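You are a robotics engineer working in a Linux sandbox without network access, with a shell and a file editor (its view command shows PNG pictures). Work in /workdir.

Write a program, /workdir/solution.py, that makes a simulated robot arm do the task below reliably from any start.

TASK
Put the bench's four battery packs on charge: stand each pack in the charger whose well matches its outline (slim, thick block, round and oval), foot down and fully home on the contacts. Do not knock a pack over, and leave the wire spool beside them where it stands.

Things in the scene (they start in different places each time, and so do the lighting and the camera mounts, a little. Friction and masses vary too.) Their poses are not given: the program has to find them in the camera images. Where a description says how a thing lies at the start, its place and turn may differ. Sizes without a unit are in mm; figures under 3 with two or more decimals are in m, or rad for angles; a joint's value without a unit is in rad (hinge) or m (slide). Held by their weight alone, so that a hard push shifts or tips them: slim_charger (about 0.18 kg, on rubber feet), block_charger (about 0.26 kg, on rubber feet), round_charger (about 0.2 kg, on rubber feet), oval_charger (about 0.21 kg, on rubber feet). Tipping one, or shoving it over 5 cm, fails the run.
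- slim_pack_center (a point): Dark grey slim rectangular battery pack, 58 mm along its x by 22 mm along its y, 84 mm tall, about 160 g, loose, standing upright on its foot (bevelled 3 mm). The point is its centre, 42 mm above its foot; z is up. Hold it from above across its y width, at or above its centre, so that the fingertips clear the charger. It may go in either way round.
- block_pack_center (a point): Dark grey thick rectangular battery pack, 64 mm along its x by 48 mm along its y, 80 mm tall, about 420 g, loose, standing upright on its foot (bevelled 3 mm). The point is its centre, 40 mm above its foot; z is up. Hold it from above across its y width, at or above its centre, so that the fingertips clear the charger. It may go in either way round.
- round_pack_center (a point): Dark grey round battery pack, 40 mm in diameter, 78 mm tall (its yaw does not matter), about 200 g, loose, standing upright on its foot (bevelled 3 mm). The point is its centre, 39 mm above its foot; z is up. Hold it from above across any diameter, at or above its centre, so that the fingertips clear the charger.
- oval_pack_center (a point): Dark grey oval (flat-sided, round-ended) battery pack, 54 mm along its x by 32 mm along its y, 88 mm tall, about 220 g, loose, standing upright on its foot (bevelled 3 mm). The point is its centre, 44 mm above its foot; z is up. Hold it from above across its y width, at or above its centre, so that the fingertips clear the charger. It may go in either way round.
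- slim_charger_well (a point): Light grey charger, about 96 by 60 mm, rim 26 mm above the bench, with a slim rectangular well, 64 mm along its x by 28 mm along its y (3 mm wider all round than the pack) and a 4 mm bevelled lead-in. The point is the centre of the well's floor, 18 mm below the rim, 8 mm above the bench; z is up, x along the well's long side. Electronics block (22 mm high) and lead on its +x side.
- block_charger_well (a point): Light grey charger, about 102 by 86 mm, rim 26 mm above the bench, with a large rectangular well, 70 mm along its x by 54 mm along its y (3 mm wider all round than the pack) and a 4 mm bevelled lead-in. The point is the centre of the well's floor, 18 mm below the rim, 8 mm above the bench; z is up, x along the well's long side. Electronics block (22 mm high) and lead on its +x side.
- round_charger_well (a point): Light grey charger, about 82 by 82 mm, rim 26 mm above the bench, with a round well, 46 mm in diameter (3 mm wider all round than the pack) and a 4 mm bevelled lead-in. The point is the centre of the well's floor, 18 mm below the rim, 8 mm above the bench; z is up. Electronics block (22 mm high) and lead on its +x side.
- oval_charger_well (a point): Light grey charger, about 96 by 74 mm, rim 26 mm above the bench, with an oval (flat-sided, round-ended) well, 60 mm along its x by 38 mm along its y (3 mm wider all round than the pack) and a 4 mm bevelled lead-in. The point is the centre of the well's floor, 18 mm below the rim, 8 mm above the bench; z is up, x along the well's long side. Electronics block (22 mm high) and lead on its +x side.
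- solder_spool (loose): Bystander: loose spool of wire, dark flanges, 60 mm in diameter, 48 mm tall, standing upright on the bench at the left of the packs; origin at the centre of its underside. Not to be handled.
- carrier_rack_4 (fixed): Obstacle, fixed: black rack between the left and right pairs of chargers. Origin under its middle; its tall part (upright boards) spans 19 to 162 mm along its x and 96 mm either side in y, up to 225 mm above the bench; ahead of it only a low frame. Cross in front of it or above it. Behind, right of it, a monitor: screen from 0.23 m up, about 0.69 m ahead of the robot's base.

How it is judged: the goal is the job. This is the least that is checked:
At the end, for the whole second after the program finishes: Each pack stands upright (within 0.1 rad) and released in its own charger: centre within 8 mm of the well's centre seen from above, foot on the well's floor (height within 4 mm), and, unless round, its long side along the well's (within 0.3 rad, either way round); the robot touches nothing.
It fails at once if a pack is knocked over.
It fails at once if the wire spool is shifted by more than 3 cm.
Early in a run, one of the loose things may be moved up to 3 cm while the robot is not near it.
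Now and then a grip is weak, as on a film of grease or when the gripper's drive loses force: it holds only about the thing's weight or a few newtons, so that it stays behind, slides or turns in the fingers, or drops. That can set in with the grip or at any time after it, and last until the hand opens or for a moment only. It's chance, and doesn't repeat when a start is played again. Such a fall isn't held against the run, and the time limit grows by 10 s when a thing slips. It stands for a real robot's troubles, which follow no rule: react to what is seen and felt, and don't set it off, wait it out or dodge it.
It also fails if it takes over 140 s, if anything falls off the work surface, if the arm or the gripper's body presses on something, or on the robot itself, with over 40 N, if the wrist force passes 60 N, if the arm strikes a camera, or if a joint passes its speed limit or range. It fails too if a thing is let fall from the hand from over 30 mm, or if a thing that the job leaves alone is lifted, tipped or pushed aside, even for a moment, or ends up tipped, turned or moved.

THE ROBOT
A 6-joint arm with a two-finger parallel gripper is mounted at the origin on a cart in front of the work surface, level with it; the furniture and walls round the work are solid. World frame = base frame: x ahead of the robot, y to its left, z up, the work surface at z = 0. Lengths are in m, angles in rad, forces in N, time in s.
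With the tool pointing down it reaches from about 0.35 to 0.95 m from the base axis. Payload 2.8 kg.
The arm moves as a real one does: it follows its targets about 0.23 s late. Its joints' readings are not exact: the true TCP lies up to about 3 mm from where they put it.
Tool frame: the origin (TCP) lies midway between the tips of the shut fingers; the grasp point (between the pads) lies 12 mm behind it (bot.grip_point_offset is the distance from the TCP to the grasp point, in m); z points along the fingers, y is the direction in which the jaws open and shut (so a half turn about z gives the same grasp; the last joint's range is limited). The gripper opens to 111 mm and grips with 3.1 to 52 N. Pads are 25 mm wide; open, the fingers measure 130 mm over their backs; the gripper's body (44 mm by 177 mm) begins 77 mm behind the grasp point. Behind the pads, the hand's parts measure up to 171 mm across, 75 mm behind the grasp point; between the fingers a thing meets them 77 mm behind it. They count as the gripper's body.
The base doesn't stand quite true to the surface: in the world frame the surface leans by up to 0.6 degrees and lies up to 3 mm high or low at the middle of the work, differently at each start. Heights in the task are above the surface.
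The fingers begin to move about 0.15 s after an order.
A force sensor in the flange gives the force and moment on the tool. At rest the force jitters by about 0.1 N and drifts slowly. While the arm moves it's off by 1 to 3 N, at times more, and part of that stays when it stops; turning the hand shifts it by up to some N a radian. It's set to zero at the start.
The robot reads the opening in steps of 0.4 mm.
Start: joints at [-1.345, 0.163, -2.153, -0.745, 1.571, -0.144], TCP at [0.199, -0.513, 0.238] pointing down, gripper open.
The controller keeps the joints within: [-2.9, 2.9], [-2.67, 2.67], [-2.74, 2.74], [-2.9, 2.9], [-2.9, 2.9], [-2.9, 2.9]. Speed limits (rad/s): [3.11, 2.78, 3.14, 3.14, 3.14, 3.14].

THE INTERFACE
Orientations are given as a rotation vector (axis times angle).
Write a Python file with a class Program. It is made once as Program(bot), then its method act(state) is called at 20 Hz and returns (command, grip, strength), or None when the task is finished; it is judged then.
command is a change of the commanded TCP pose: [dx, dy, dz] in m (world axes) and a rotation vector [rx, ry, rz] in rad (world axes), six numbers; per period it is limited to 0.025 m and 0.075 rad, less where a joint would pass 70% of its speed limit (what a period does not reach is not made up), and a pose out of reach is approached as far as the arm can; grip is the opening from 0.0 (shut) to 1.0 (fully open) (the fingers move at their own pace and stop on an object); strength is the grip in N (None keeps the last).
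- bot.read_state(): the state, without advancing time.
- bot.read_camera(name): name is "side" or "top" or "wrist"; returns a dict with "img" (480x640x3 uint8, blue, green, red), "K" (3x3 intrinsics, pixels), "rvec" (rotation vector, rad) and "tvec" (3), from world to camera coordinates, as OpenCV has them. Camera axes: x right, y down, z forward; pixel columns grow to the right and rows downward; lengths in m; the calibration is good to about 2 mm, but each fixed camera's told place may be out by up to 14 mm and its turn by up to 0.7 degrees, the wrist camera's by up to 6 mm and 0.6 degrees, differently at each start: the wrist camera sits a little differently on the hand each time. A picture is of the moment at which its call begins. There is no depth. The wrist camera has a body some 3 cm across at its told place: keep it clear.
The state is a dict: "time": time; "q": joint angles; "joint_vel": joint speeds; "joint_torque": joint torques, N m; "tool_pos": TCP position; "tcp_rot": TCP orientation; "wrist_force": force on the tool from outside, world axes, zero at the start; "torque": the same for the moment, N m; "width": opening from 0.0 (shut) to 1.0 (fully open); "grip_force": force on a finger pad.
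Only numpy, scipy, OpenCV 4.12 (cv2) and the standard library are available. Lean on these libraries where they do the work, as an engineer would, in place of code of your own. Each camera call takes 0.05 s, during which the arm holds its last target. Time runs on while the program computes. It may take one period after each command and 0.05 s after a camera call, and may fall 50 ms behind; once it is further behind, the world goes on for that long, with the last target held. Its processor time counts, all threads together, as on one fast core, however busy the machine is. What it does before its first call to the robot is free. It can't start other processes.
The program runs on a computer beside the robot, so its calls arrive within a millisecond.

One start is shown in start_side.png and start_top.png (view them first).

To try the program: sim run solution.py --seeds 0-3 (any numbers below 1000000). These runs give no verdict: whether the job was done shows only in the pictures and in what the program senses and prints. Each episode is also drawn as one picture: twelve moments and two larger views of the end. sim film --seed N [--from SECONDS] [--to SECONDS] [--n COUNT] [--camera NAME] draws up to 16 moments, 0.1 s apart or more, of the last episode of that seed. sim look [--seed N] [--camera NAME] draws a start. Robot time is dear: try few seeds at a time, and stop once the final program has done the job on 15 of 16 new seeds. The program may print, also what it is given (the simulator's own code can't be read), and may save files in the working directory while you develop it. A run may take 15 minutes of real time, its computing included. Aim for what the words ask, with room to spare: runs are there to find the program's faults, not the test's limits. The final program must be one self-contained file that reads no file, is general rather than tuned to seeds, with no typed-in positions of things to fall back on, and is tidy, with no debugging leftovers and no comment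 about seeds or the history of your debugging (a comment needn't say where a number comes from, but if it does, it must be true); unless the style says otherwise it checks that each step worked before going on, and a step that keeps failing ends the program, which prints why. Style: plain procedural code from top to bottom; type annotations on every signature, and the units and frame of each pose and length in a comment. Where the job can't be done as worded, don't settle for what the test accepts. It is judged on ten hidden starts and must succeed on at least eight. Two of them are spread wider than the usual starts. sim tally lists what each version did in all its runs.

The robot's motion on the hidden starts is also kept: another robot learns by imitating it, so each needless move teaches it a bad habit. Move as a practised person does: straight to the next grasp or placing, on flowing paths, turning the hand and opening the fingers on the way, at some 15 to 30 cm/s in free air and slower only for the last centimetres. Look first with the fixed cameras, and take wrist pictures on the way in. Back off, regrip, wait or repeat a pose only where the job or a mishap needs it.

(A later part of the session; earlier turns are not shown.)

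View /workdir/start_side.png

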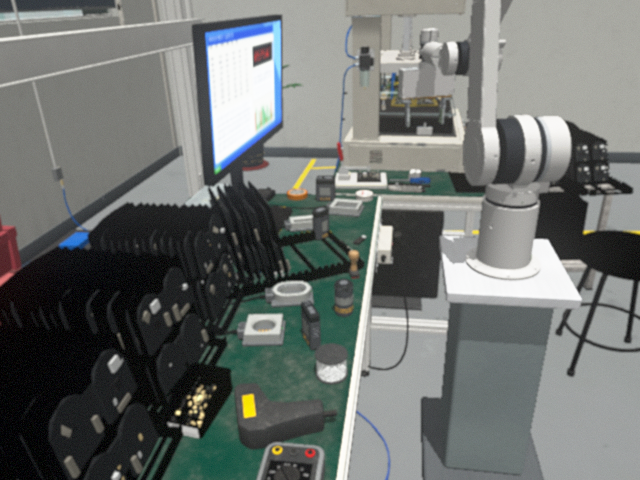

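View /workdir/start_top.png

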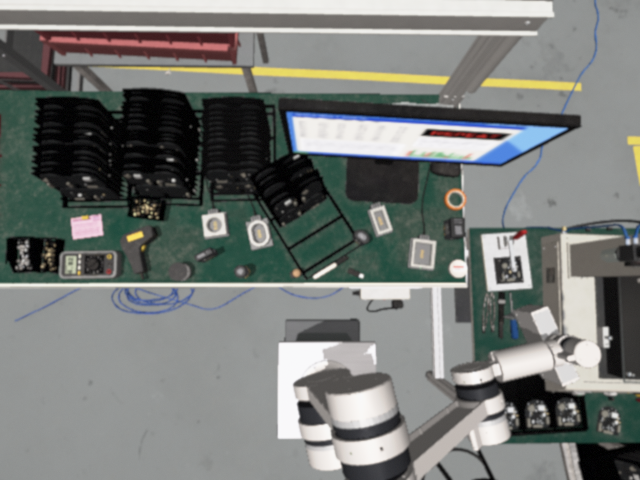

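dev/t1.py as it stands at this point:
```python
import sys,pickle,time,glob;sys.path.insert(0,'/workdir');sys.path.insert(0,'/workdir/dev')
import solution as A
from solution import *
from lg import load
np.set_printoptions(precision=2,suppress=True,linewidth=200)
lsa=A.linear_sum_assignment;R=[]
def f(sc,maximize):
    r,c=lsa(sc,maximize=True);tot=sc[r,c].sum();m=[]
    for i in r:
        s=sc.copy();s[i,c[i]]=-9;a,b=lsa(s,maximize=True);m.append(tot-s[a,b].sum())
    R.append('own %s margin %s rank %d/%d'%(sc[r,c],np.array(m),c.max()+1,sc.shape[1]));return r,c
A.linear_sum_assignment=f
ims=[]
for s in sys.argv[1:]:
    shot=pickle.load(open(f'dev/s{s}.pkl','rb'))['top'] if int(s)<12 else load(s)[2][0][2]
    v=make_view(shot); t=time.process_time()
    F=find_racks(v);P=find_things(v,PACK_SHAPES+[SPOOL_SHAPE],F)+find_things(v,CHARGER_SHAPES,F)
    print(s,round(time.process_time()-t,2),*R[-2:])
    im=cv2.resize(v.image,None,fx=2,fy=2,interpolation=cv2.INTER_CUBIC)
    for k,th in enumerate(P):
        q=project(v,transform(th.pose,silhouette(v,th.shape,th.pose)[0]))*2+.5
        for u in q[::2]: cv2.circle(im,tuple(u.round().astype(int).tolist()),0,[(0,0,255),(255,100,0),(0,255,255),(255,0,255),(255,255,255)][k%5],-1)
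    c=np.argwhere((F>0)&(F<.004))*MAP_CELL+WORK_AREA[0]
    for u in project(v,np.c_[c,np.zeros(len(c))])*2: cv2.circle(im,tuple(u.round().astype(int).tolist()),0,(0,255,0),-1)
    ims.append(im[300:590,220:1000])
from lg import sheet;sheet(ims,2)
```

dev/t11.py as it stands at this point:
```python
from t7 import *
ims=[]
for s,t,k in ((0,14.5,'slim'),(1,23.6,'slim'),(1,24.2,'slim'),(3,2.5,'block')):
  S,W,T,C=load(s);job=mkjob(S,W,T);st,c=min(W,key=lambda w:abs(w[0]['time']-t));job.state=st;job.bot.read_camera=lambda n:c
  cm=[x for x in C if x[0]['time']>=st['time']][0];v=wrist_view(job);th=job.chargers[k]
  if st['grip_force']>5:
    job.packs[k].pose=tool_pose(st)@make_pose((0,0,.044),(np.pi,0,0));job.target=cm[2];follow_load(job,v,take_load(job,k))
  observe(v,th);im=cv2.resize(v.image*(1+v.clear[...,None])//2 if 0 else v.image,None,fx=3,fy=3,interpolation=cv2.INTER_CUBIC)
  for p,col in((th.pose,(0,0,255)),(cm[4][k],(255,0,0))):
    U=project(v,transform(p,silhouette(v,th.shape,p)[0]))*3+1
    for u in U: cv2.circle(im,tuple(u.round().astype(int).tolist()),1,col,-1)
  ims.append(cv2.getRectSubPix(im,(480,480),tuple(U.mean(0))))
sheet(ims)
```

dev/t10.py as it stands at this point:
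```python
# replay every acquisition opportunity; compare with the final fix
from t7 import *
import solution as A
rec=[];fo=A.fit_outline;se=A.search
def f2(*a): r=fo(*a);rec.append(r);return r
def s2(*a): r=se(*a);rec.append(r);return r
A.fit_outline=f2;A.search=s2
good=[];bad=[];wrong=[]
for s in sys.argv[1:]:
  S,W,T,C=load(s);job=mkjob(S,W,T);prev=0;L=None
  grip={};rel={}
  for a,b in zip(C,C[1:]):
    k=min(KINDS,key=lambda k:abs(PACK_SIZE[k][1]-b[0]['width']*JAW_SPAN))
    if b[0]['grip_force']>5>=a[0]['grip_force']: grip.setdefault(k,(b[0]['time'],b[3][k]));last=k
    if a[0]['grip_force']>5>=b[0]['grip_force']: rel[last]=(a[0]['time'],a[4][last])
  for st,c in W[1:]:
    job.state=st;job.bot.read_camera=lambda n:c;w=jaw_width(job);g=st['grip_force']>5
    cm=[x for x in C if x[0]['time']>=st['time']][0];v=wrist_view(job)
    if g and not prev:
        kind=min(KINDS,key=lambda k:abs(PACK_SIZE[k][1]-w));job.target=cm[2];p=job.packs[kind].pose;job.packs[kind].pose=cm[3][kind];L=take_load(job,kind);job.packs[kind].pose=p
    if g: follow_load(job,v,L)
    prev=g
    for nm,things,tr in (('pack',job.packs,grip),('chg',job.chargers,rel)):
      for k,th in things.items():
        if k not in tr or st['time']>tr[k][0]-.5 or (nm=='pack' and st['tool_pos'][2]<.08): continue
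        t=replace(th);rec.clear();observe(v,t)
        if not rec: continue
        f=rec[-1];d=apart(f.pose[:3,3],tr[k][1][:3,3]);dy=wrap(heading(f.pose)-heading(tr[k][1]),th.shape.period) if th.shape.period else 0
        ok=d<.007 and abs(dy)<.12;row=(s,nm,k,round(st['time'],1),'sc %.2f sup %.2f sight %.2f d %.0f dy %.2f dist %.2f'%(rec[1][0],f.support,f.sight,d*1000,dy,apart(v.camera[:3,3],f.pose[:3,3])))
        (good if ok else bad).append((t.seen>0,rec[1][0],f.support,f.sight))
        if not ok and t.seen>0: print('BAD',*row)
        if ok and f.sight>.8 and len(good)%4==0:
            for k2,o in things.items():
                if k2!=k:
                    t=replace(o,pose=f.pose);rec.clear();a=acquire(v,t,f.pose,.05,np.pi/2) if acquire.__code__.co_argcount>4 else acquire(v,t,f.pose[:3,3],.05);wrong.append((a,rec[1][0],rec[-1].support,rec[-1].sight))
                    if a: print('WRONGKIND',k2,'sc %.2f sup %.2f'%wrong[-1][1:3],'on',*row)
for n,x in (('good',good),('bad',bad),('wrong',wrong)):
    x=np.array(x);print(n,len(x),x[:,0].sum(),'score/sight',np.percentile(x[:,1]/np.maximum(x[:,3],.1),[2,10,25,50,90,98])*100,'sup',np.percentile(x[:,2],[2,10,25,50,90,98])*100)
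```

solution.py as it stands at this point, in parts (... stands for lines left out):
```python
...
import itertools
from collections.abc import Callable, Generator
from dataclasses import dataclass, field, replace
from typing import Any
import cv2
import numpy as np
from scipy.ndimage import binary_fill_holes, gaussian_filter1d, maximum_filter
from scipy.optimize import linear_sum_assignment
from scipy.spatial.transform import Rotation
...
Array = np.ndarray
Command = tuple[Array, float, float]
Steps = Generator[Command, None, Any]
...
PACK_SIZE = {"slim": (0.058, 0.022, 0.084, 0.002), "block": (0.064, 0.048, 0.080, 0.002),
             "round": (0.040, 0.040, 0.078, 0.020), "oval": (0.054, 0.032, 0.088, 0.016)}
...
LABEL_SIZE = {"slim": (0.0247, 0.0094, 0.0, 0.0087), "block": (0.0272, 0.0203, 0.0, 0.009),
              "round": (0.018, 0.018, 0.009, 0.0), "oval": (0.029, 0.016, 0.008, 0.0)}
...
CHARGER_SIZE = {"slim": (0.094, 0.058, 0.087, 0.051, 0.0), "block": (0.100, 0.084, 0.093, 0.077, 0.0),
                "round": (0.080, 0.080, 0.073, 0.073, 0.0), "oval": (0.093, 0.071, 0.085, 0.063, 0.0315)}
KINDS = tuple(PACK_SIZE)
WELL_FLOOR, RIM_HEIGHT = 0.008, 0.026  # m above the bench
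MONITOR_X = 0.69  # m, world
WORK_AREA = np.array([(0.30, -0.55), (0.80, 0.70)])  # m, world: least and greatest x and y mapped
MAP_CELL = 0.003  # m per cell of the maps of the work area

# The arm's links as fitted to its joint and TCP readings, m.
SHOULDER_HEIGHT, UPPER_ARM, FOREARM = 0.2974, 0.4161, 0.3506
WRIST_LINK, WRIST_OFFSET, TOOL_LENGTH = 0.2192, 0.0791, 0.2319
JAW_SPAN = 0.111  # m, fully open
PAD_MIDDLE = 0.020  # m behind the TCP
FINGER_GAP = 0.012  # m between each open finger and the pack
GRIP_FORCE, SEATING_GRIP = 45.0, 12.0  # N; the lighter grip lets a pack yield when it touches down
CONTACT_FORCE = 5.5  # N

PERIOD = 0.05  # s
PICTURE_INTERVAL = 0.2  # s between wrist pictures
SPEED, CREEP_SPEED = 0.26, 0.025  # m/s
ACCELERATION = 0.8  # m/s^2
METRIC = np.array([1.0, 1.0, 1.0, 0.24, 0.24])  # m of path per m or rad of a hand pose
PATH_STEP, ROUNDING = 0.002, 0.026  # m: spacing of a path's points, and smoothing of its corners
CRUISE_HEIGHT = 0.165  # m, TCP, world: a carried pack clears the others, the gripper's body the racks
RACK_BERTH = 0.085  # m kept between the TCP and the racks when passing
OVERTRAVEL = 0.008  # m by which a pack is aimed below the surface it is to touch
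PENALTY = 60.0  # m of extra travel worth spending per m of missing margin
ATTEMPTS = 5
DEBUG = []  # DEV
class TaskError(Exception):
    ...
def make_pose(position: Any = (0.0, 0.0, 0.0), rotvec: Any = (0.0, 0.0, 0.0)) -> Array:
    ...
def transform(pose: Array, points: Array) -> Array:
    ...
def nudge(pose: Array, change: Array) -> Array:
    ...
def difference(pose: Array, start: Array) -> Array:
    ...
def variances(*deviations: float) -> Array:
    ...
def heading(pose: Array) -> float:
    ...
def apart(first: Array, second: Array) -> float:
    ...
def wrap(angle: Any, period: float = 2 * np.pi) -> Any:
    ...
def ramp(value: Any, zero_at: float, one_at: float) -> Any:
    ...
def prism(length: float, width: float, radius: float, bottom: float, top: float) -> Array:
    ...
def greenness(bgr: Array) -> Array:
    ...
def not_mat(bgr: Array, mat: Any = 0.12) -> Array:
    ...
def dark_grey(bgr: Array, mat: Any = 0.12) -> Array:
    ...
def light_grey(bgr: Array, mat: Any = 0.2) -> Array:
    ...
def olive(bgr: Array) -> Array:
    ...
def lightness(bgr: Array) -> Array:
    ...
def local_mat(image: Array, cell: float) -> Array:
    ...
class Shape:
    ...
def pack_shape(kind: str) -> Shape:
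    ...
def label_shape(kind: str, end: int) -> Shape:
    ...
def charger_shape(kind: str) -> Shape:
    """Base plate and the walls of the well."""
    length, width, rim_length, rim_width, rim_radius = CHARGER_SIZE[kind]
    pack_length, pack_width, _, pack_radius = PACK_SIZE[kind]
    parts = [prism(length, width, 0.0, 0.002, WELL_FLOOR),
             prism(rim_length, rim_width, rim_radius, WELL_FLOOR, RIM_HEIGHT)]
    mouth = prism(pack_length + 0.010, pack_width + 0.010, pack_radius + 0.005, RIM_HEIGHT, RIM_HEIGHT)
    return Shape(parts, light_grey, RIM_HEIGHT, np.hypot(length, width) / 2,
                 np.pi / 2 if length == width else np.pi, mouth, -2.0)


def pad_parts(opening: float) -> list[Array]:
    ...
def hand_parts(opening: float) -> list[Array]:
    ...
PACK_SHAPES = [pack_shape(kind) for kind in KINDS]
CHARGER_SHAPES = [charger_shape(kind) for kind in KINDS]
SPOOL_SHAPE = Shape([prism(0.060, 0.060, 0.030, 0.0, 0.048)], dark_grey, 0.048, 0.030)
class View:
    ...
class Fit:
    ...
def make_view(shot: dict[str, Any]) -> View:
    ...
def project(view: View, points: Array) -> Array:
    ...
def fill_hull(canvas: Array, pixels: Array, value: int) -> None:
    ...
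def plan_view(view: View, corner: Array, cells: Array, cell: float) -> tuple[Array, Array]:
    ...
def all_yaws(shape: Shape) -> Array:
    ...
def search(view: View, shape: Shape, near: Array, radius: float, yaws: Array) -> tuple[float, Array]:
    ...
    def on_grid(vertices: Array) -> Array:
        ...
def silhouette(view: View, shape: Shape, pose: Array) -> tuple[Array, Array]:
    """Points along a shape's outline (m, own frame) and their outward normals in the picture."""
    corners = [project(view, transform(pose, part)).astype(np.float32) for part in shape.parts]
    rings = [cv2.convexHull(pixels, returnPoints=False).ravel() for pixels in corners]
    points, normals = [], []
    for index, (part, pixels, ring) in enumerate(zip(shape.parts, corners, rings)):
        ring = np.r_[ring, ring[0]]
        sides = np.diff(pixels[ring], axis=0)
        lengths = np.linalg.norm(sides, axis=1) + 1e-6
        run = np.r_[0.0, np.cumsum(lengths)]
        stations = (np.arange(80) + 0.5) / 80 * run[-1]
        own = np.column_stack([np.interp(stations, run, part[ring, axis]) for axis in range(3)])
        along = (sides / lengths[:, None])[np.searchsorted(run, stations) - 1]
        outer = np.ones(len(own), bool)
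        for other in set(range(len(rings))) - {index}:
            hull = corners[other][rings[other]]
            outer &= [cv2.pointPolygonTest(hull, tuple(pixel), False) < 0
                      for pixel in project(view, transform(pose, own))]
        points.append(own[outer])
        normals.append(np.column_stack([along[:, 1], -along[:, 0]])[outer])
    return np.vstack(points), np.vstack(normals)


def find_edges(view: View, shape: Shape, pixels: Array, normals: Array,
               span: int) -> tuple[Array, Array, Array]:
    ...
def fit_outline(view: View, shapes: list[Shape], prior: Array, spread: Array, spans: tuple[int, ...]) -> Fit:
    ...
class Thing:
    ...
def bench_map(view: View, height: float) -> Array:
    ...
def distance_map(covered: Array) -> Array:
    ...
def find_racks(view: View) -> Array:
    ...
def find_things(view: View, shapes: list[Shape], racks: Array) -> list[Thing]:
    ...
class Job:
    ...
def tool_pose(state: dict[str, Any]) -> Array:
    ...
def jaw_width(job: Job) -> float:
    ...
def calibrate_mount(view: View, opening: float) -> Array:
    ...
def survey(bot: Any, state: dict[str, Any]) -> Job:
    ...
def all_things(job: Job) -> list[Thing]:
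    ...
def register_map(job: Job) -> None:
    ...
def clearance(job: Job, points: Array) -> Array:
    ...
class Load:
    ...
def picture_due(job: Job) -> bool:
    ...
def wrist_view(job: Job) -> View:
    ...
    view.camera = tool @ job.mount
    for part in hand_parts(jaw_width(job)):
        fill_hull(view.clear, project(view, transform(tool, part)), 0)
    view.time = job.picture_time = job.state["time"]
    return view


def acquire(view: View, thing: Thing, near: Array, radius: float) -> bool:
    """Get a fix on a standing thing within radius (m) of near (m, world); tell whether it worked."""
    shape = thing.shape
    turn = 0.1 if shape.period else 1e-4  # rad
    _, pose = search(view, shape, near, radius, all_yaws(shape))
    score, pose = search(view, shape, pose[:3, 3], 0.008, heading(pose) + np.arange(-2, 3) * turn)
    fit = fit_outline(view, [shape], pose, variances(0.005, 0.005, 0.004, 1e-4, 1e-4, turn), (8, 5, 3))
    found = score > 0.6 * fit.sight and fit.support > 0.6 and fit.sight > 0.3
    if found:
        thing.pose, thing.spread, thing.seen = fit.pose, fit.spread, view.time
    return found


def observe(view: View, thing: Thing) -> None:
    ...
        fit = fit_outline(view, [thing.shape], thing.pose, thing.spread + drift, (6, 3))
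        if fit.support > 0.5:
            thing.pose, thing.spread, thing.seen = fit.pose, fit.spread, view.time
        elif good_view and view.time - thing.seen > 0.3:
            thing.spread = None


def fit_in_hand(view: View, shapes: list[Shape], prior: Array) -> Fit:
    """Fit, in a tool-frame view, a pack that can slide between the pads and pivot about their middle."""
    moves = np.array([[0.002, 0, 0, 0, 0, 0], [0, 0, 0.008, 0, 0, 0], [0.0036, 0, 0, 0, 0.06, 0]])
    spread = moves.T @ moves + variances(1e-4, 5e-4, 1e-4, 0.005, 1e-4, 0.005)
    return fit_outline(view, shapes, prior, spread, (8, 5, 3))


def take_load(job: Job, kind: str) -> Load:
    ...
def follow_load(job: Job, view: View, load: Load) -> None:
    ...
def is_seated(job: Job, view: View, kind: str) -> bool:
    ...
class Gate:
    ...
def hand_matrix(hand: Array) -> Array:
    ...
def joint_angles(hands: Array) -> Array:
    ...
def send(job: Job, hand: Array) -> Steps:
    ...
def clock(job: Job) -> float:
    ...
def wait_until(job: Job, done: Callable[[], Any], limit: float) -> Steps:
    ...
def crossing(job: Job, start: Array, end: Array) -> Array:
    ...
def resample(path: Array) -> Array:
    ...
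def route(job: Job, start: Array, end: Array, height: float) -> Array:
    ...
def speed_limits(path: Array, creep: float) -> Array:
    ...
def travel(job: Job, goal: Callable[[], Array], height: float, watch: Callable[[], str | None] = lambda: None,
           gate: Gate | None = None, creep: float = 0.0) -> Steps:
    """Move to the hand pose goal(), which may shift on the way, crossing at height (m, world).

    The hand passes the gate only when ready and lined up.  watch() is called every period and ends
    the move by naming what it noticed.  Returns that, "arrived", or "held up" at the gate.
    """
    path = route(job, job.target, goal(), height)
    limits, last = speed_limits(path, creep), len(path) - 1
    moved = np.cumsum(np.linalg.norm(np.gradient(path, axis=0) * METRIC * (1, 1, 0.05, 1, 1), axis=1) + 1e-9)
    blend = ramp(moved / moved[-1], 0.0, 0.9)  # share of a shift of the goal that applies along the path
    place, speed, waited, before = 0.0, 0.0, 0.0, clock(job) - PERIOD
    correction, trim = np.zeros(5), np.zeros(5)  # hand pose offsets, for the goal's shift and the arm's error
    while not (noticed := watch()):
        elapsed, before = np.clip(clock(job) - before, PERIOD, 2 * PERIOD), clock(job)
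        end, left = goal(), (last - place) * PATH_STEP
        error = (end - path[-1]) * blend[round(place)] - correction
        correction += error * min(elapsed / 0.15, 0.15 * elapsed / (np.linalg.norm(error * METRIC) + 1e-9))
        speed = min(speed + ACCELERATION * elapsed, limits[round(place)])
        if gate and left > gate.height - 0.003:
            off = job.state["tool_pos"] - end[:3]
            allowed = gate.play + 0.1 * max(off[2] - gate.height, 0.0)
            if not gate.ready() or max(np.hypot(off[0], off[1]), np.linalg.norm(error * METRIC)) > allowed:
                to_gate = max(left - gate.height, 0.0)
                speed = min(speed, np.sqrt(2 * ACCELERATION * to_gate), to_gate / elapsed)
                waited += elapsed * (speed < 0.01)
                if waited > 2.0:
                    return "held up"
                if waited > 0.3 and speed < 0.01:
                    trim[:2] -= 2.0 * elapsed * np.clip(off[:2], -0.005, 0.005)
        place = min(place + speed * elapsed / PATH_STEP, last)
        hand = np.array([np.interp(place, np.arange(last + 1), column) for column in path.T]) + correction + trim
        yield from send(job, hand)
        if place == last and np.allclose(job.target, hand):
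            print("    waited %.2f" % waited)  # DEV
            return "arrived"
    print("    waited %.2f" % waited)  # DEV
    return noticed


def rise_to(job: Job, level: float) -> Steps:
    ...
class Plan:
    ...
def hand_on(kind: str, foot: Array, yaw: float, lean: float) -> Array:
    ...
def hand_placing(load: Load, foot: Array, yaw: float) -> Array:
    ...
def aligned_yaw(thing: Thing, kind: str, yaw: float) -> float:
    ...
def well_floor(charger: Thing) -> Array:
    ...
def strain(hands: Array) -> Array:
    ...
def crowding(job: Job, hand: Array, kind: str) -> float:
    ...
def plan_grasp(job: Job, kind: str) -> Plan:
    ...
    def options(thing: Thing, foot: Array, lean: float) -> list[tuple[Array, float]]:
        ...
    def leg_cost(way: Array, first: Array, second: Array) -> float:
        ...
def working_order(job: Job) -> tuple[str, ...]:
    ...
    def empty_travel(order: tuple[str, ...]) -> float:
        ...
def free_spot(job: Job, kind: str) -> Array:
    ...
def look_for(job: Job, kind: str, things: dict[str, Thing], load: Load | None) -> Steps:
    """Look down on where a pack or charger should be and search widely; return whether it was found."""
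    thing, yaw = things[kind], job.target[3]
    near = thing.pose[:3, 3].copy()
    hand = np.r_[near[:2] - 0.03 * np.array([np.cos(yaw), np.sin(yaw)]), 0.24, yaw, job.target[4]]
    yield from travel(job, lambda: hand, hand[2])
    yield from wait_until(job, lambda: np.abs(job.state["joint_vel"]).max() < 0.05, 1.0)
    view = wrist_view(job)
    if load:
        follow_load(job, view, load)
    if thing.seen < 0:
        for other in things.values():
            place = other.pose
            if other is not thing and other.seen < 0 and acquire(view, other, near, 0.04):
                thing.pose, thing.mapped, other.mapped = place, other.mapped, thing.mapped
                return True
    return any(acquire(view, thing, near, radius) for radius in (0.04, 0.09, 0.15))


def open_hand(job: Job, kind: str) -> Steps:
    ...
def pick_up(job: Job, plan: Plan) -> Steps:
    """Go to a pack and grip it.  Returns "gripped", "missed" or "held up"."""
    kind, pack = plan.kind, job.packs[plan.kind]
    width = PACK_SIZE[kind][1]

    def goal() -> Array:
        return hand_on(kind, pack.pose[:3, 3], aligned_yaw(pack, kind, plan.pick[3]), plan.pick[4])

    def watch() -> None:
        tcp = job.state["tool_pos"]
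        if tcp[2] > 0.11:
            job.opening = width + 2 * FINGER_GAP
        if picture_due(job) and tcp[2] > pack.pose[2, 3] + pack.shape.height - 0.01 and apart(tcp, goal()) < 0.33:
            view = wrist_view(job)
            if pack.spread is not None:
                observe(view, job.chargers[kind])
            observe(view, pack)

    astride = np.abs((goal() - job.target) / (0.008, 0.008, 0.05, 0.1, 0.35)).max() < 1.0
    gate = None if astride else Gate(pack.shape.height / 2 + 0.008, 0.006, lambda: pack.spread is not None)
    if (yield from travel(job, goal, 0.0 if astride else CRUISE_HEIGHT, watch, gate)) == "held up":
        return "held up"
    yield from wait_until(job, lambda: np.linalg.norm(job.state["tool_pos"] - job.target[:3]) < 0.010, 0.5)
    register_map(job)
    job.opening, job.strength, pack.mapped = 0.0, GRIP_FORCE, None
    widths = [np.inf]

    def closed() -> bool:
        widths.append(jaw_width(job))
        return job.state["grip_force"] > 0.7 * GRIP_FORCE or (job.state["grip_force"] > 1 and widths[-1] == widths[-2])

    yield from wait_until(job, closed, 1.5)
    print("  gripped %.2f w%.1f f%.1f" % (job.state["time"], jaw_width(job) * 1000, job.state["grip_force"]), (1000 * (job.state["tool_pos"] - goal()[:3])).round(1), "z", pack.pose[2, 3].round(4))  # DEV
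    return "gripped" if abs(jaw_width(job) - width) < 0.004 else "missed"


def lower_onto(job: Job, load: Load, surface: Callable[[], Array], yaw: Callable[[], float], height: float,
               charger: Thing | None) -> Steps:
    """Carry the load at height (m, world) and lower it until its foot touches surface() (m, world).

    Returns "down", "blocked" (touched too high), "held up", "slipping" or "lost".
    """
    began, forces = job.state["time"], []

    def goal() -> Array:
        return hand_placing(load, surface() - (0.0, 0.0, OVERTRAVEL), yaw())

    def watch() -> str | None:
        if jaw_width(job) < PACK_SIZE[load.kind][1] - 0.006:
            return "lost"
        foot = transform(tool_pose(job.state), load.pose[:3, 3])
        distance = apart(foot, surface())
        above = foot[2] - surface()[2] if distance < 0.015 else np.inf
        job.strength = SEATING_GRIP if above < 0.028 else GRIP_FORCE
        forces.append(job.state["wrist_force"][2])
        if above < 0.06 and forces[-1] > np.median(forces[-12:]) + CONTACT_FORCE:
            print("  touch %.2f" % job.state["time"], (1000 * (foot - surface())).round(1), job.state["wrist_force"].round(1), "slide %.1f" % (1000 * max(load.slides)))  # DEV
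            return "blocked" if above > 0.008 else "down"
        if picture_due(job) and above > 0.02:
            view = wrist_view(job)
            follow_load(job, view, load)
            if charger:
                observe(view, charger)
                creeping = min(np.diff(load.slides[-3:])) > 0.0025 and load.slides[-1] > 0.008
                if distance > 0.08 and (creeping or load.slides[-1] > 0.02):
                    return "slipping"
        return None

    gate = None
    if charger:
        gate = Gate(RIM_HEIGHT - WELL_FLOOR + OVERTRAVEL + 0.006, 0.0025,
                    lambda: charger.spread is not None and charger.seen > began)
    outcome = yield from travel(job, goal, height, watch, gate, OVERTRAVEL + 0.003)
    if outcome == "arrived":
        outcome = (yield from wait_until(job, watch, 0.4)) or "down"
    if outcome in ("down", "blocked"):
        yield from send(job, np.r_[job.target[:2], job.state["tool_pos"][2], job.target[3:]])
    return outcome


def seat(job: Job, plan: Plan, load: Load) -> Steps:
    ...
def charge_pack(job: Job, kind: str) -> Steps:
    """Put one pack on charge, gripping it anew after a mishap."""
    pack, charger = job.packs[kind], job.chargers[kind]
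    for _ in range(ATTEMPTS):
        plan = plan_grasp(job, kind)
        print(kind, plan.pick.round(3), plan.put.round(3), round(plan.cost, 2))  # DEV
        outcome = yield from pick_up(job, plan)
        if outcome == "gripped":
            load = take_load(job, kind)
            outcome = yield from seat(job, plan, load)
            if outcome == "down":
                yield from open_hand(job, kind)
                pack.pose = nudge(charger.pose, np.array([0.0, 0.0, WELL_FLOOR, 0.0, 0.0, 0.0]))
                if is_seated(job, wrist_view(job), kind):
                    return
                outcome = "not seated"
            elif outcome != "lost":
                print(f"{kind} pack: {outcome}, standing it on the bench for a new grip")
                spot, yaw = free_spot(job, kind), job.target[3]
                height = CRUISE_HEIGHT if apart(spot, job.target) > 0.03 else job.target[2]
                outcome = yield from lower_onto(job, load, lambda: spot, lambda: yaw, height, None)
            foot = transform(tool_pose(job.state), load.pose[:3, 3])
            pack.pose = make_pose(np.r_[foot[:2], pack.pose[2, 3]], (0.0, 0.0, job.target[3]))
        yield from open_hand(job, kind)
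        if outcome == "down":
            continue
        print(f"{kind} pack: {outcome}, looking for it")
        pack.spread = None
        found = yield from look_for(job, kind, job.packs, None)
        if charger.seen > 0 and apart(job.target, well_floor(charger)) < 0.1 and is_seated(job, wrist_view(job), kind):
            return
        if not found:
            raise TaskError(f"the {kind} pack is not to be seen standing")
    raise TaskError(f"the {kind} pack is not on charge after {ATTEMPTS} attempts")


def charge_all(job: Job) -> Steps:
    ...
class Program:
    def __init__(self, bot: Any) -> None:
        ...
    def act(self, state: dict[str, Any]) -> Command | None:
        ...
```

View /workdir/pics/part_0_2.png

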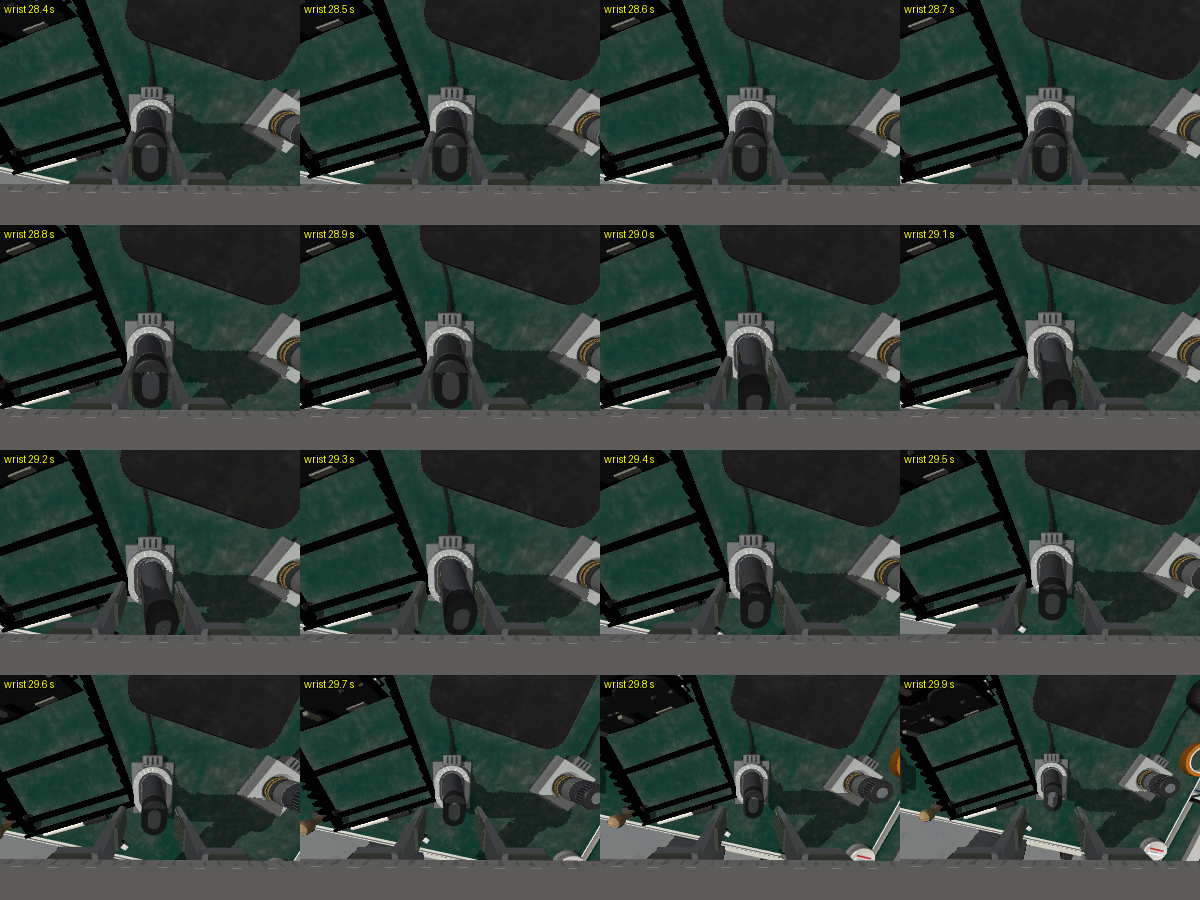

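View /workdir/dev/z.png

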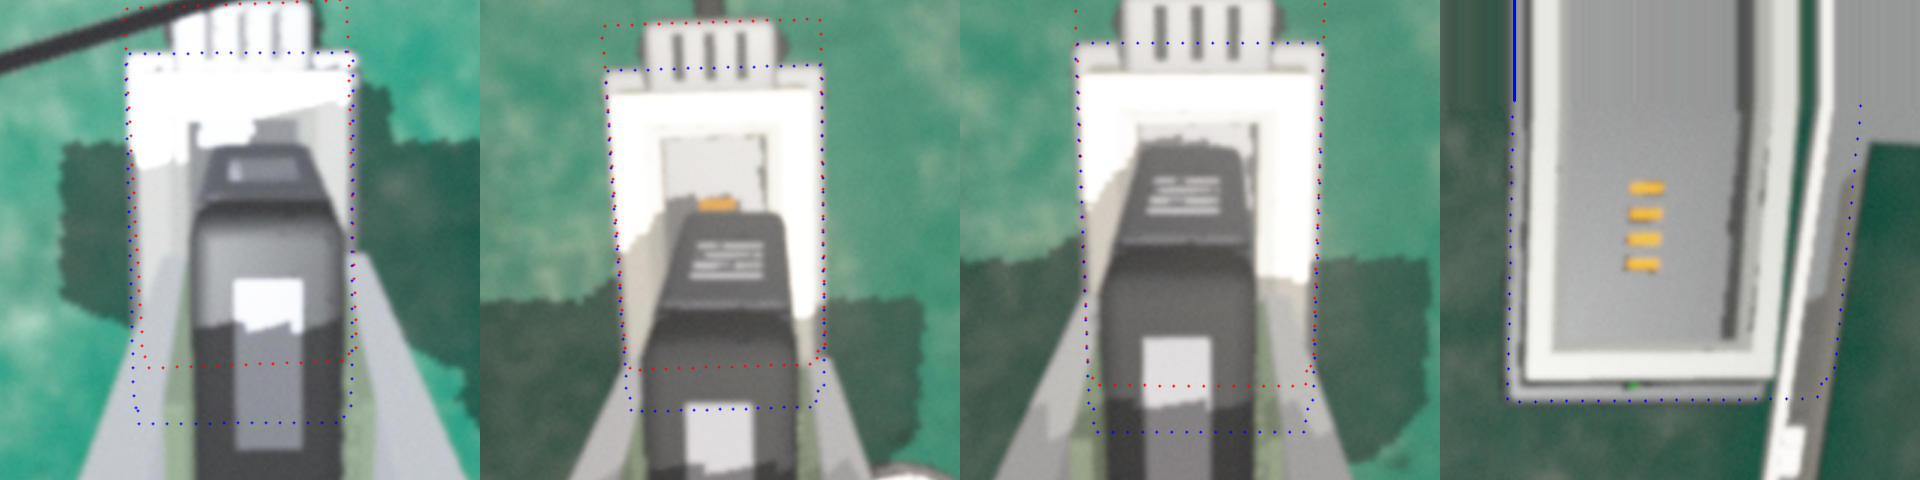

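```bash
cd /workdir; python3 - <<'E'
s=open('solution.py').read()
s=s.replace('"""Base plate and the walls of the well."""','"""Base plate, the walls of the well, and the electronics block."""')
s=s.replace('''             prism(rim_length, rim_width, rim_radius, WELL_FLOOR, RIM_HEIGHT)]''','''             prism(rim_length, rim_width, rim_radius, WELL_FLOOR, RIM_HEIGHT),
             prism(0.015, 0.031, 0.0, 0.002, 0.022) + (rim_length / 2 + 0.0075, 0.0, 0.0)]''')
s=s.replace('''np.hypot(length, width) / 2,
                 np.pi / 2 if length == width else np.pi, mouth, -2.0)''','''np.hypot(length, width) / 2, 2 * np.pi, mouth, -2.0)''')
s=s.replace("stations = (np.arange(80) + 0.5) / 80 * run[-1]","stations = np.arange(0.5, 80 if index < 2 else 30)\n        stations *= run[-1] / len(stations)")
s=s.replace("stations = np.arange(0.5, 80 if index < 2 else 30)\n        stations *= run[-1] / len(stations)","count = int(np.clip(run[-1] / 3, 30, 90))\n        stations = (np.arange(count) + 0.5) / count * run[-1]")
a=s.index('def acquire');b=s.index('def fit_in_hand')
s=s[:a]+'''def acquire(view: View, thing: Thing, near: Array, radius: float, yaws: Array) -> bool:
    """Get a fix on a standing thing within radius (m) of near (m, world), at about one of yaws (rad)."""
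    shape = thing.shape
    turn = 0.1 if shape.period else 1e-4  # rad
    _, pose = search(view, shape, near, radius, yaws)
    score, pose = search(view, shape, pose[:3, 3], 0.008, heading(pose) + np.arange(-1, 2) * turn)
    fit = fit_outline(view, [shape], pose, variances(0.005, 0.005, 0.004, 1e-4, 1e-4, turn), (8, 5, 3))
    found = score > 0.7 * fit.sight and fit.support > 0.62 and fit.sight > 0.3
    if found:
        thing.pose, thing.spread, thing.seen = fit.pose, fit.spread, view.time
    return found


def in_view(thing: Thing, time: float) -> bool:
    """Whether the wrist camera's fix on a thing is still fresh at a time in s."""
    return thing.spread is not None and time - thing.seen < 1.2


def observe(view: View, thing: Thing) -> None:
    """Update a standing thing's world pose from a wrist view, if the view shows enough of it."""
    distance = apart(thing.pose[:3, 3], view.camera[:3, 3])
    if distance > 0.25:
        return
    outline = project(view, transform(thing.pose, silhouette(view, thing.shape, thing.pose)[0]))
    sight = cv2.remap(view.clear, outline[None].astype(np.float32), None, cv2.INTER_NEAREST).mean()
    if in_view(thing, view.time) and sight > 0.25:
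        drift = variances(0.001, 0.001, 0.0005, 0.0, 0.0, 0.01 if thing.shape.period else 0.0)
        fit = fit_outline(view, [thing.shape], thing.pose, thing.spread + drift, (6, 3))
        if fit.support > 0.6:
            thing.pose, thing.spread, thing.seen = fit.pose, fit.spread, view.time
            return
    if sight > (0.15 if distance < 0.1 else 0.6):
        turns = np.arange(-2, 3) * 0.22 if thing.shape.period else np.zeros(1)
        acquire(view, thing, thing.pose[:3, 3], 0.05, heading(thing.pose) + turns)


'''+s[b:]
s=s.replace("acquire(view, other, near, 0.04)","acquire(view, other, near, 0.04, all_yaws(other.shape))").replace("acquire(view, thing, near, radius) for","acquire(view, thing, near, radius, all_yaws(thing.shape)) for")
s=s.replace("            if pack.spread is not None:\n","            if in_view(pack, view.time):\n")
s=s.replace("lambda: pack.spread is not None)","lambda: in_view(pack, clock(job)))")
s=s.replace('''        gate = Gate(RIM_HEIGHT - WELL_FLOOR + OVERTRAVEL + 0.006, 0.0025,
                    lambda: charger.spread is not None and charger.seen > began)''','''        gate = Gate(RIM_HEIGHT - WELL_FLOOR + OVERTRAVEL + 0.006, 0.003, lambda: in_view(charger, clock(job)))''')
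s=s.replace('''    began, forces = job.state["time"], []
''','''    forces = []  # N, upward on the tool, before any touch

    def pressing() -> float:
        return job.state["wrist_force"][2] - np.median(forces[-12:])
''').replace('forces[-1] > np.median(forces[-12:]) + CONTACT_FORCE','pressing() > CONTACT_FORCE')
s=s.replace('''    if outcome in ("down", "blocked"):
        yield from send(job, np.r_[job.target[:2], job.state["tool_pos"][2], job.target[3:]])
''','''    if outcome in ("down", "blocked"):
        yield from send(job, np.r_[job.target[:2], job.state["tool_pos"][2] + 0.002, job.target[3:]])
    if outcome == "down":  # a pack that is let go while pressed down springs back and rocks
        yield from wait_until(job, lambda: pressing() < CONTACT_FORCE, 0.3)
        print("  unloaded %.2f %.1f" % (job.state["time"], pressing()))  # DEV
''')
s=s.replace("45.0, 12.0","45.0, 9.0").replace("above < 0.028 else","above < 0.032 else")
s=s.replace('''                if is_seated(job, wrist_view(job), kind):
''','''                if (yield from wait_until(job, lambda: is_seated(job, wrist_view(job), kind), 0.8)):
''')
s=s.replace("allowed = gate.play + 0.1 *","allowed = gate.play + 0.12 *")
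open('solution.py','w').write(s)
E
sed -i 's/a=acquire(v,t,f.pose,.05,np.pi\/2) if acquire.__code__.co_argcount>4 else acquire(v,t,f.pose\[:3,3\],.05)/a=acquire(v,t,f.pose[:3,3],.03,all_yaws(t.shape))/' dev/t10.py
OMP_NUM_THREADS=1 python3 dev/t10.py 0 1 2 3 4 | grep -v "BAD 4 chg slim" & OMP_NUM_THREADS=1 python3 dev/t1.py {0..11} | cut -d' ' -f1,2,18-; wait; sed -i 's/(1,24.2,.slim.),(3,2.5,.block.)/(3,5.9,"block"),(2,27.5,"oval")/' dev/t11.py; python3 dev/t11.py
```

View /workdir/dev/z.png

```text
0 3.15 [0.97 0.92 1.01 0.93] margin [0.55 0.53 0.59 0.52] rank 4/10
1 3.18 own [0.86 0.83 1.02 1.03] margin [0.47 0.44 0.57 0.57] rank 4/10
2 2.86 own [1.07 1.01 1.07 1.08] margin [0.65 0.58 0.64 0.65] rank 5/10
3 2.28 [0.89 0.77 0.95 1.02] margin [0.47 0.38 0.53 0.61] rank 9/10
4 3.12 [0.96 1.   0.96 1.  ] margin [0.52 0.6  0.53 0.56] rank 4/10
5 3.13 own [0.88 0.98 1.1  1.  ] margin [0.44 0.57 0.66 0.56] rank 5/10
6 3.11 own [0.89 1.04 0.91 1.02] margin [0.47 0.64 0.48 0.62] rank 4/10
7 3.18 rank 8/15 own [1.   1.08 1.19 1.03] margin [0.6  0.62 0.75 0.55] rank 6/10
8 2.94 9/15 own [0.99 0.97 0.95 0.93] margin [0.61 0.58 0.51 0.51] rank 5/10
9 2.15 own [0.97 0.97 1.   0.9 ] margin [0.51 0.5  0.57 0.41] rank 4/10
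10 2.21 own [0.97 0.81 0.94 1.03] margin [0.57 0.46 0.55 0.63] rank 5/10
11 2.22 8/15 own [1.04 0.85 1.17 1.09] margin [0.64 0.47 0.82 0.64] rank 4/10
BAD 2 pack oval 12.0 sc 0.67 sup 0.64 sight 0.80 d 8 dy -0.07 dist 0.21
good 719 691.0 score/sight [ 78.9  90.8  97.4 104.1 122.9 139.8] sup [60.5 70.7 78.6 84.9 95.  98.8]
bad 24 12.0 score/sight [ 30.   51.2  62.2 110.2 120.1 121. ] sup [ 4.6  6.4 16.1 60.9 91.9 97.2]
wrong 402 0.0 score/sight [35.2 39.  46.2 57.3 76.  87.8] sup [15.7 21.1 27.8 35.2 48.2 56. ]
```

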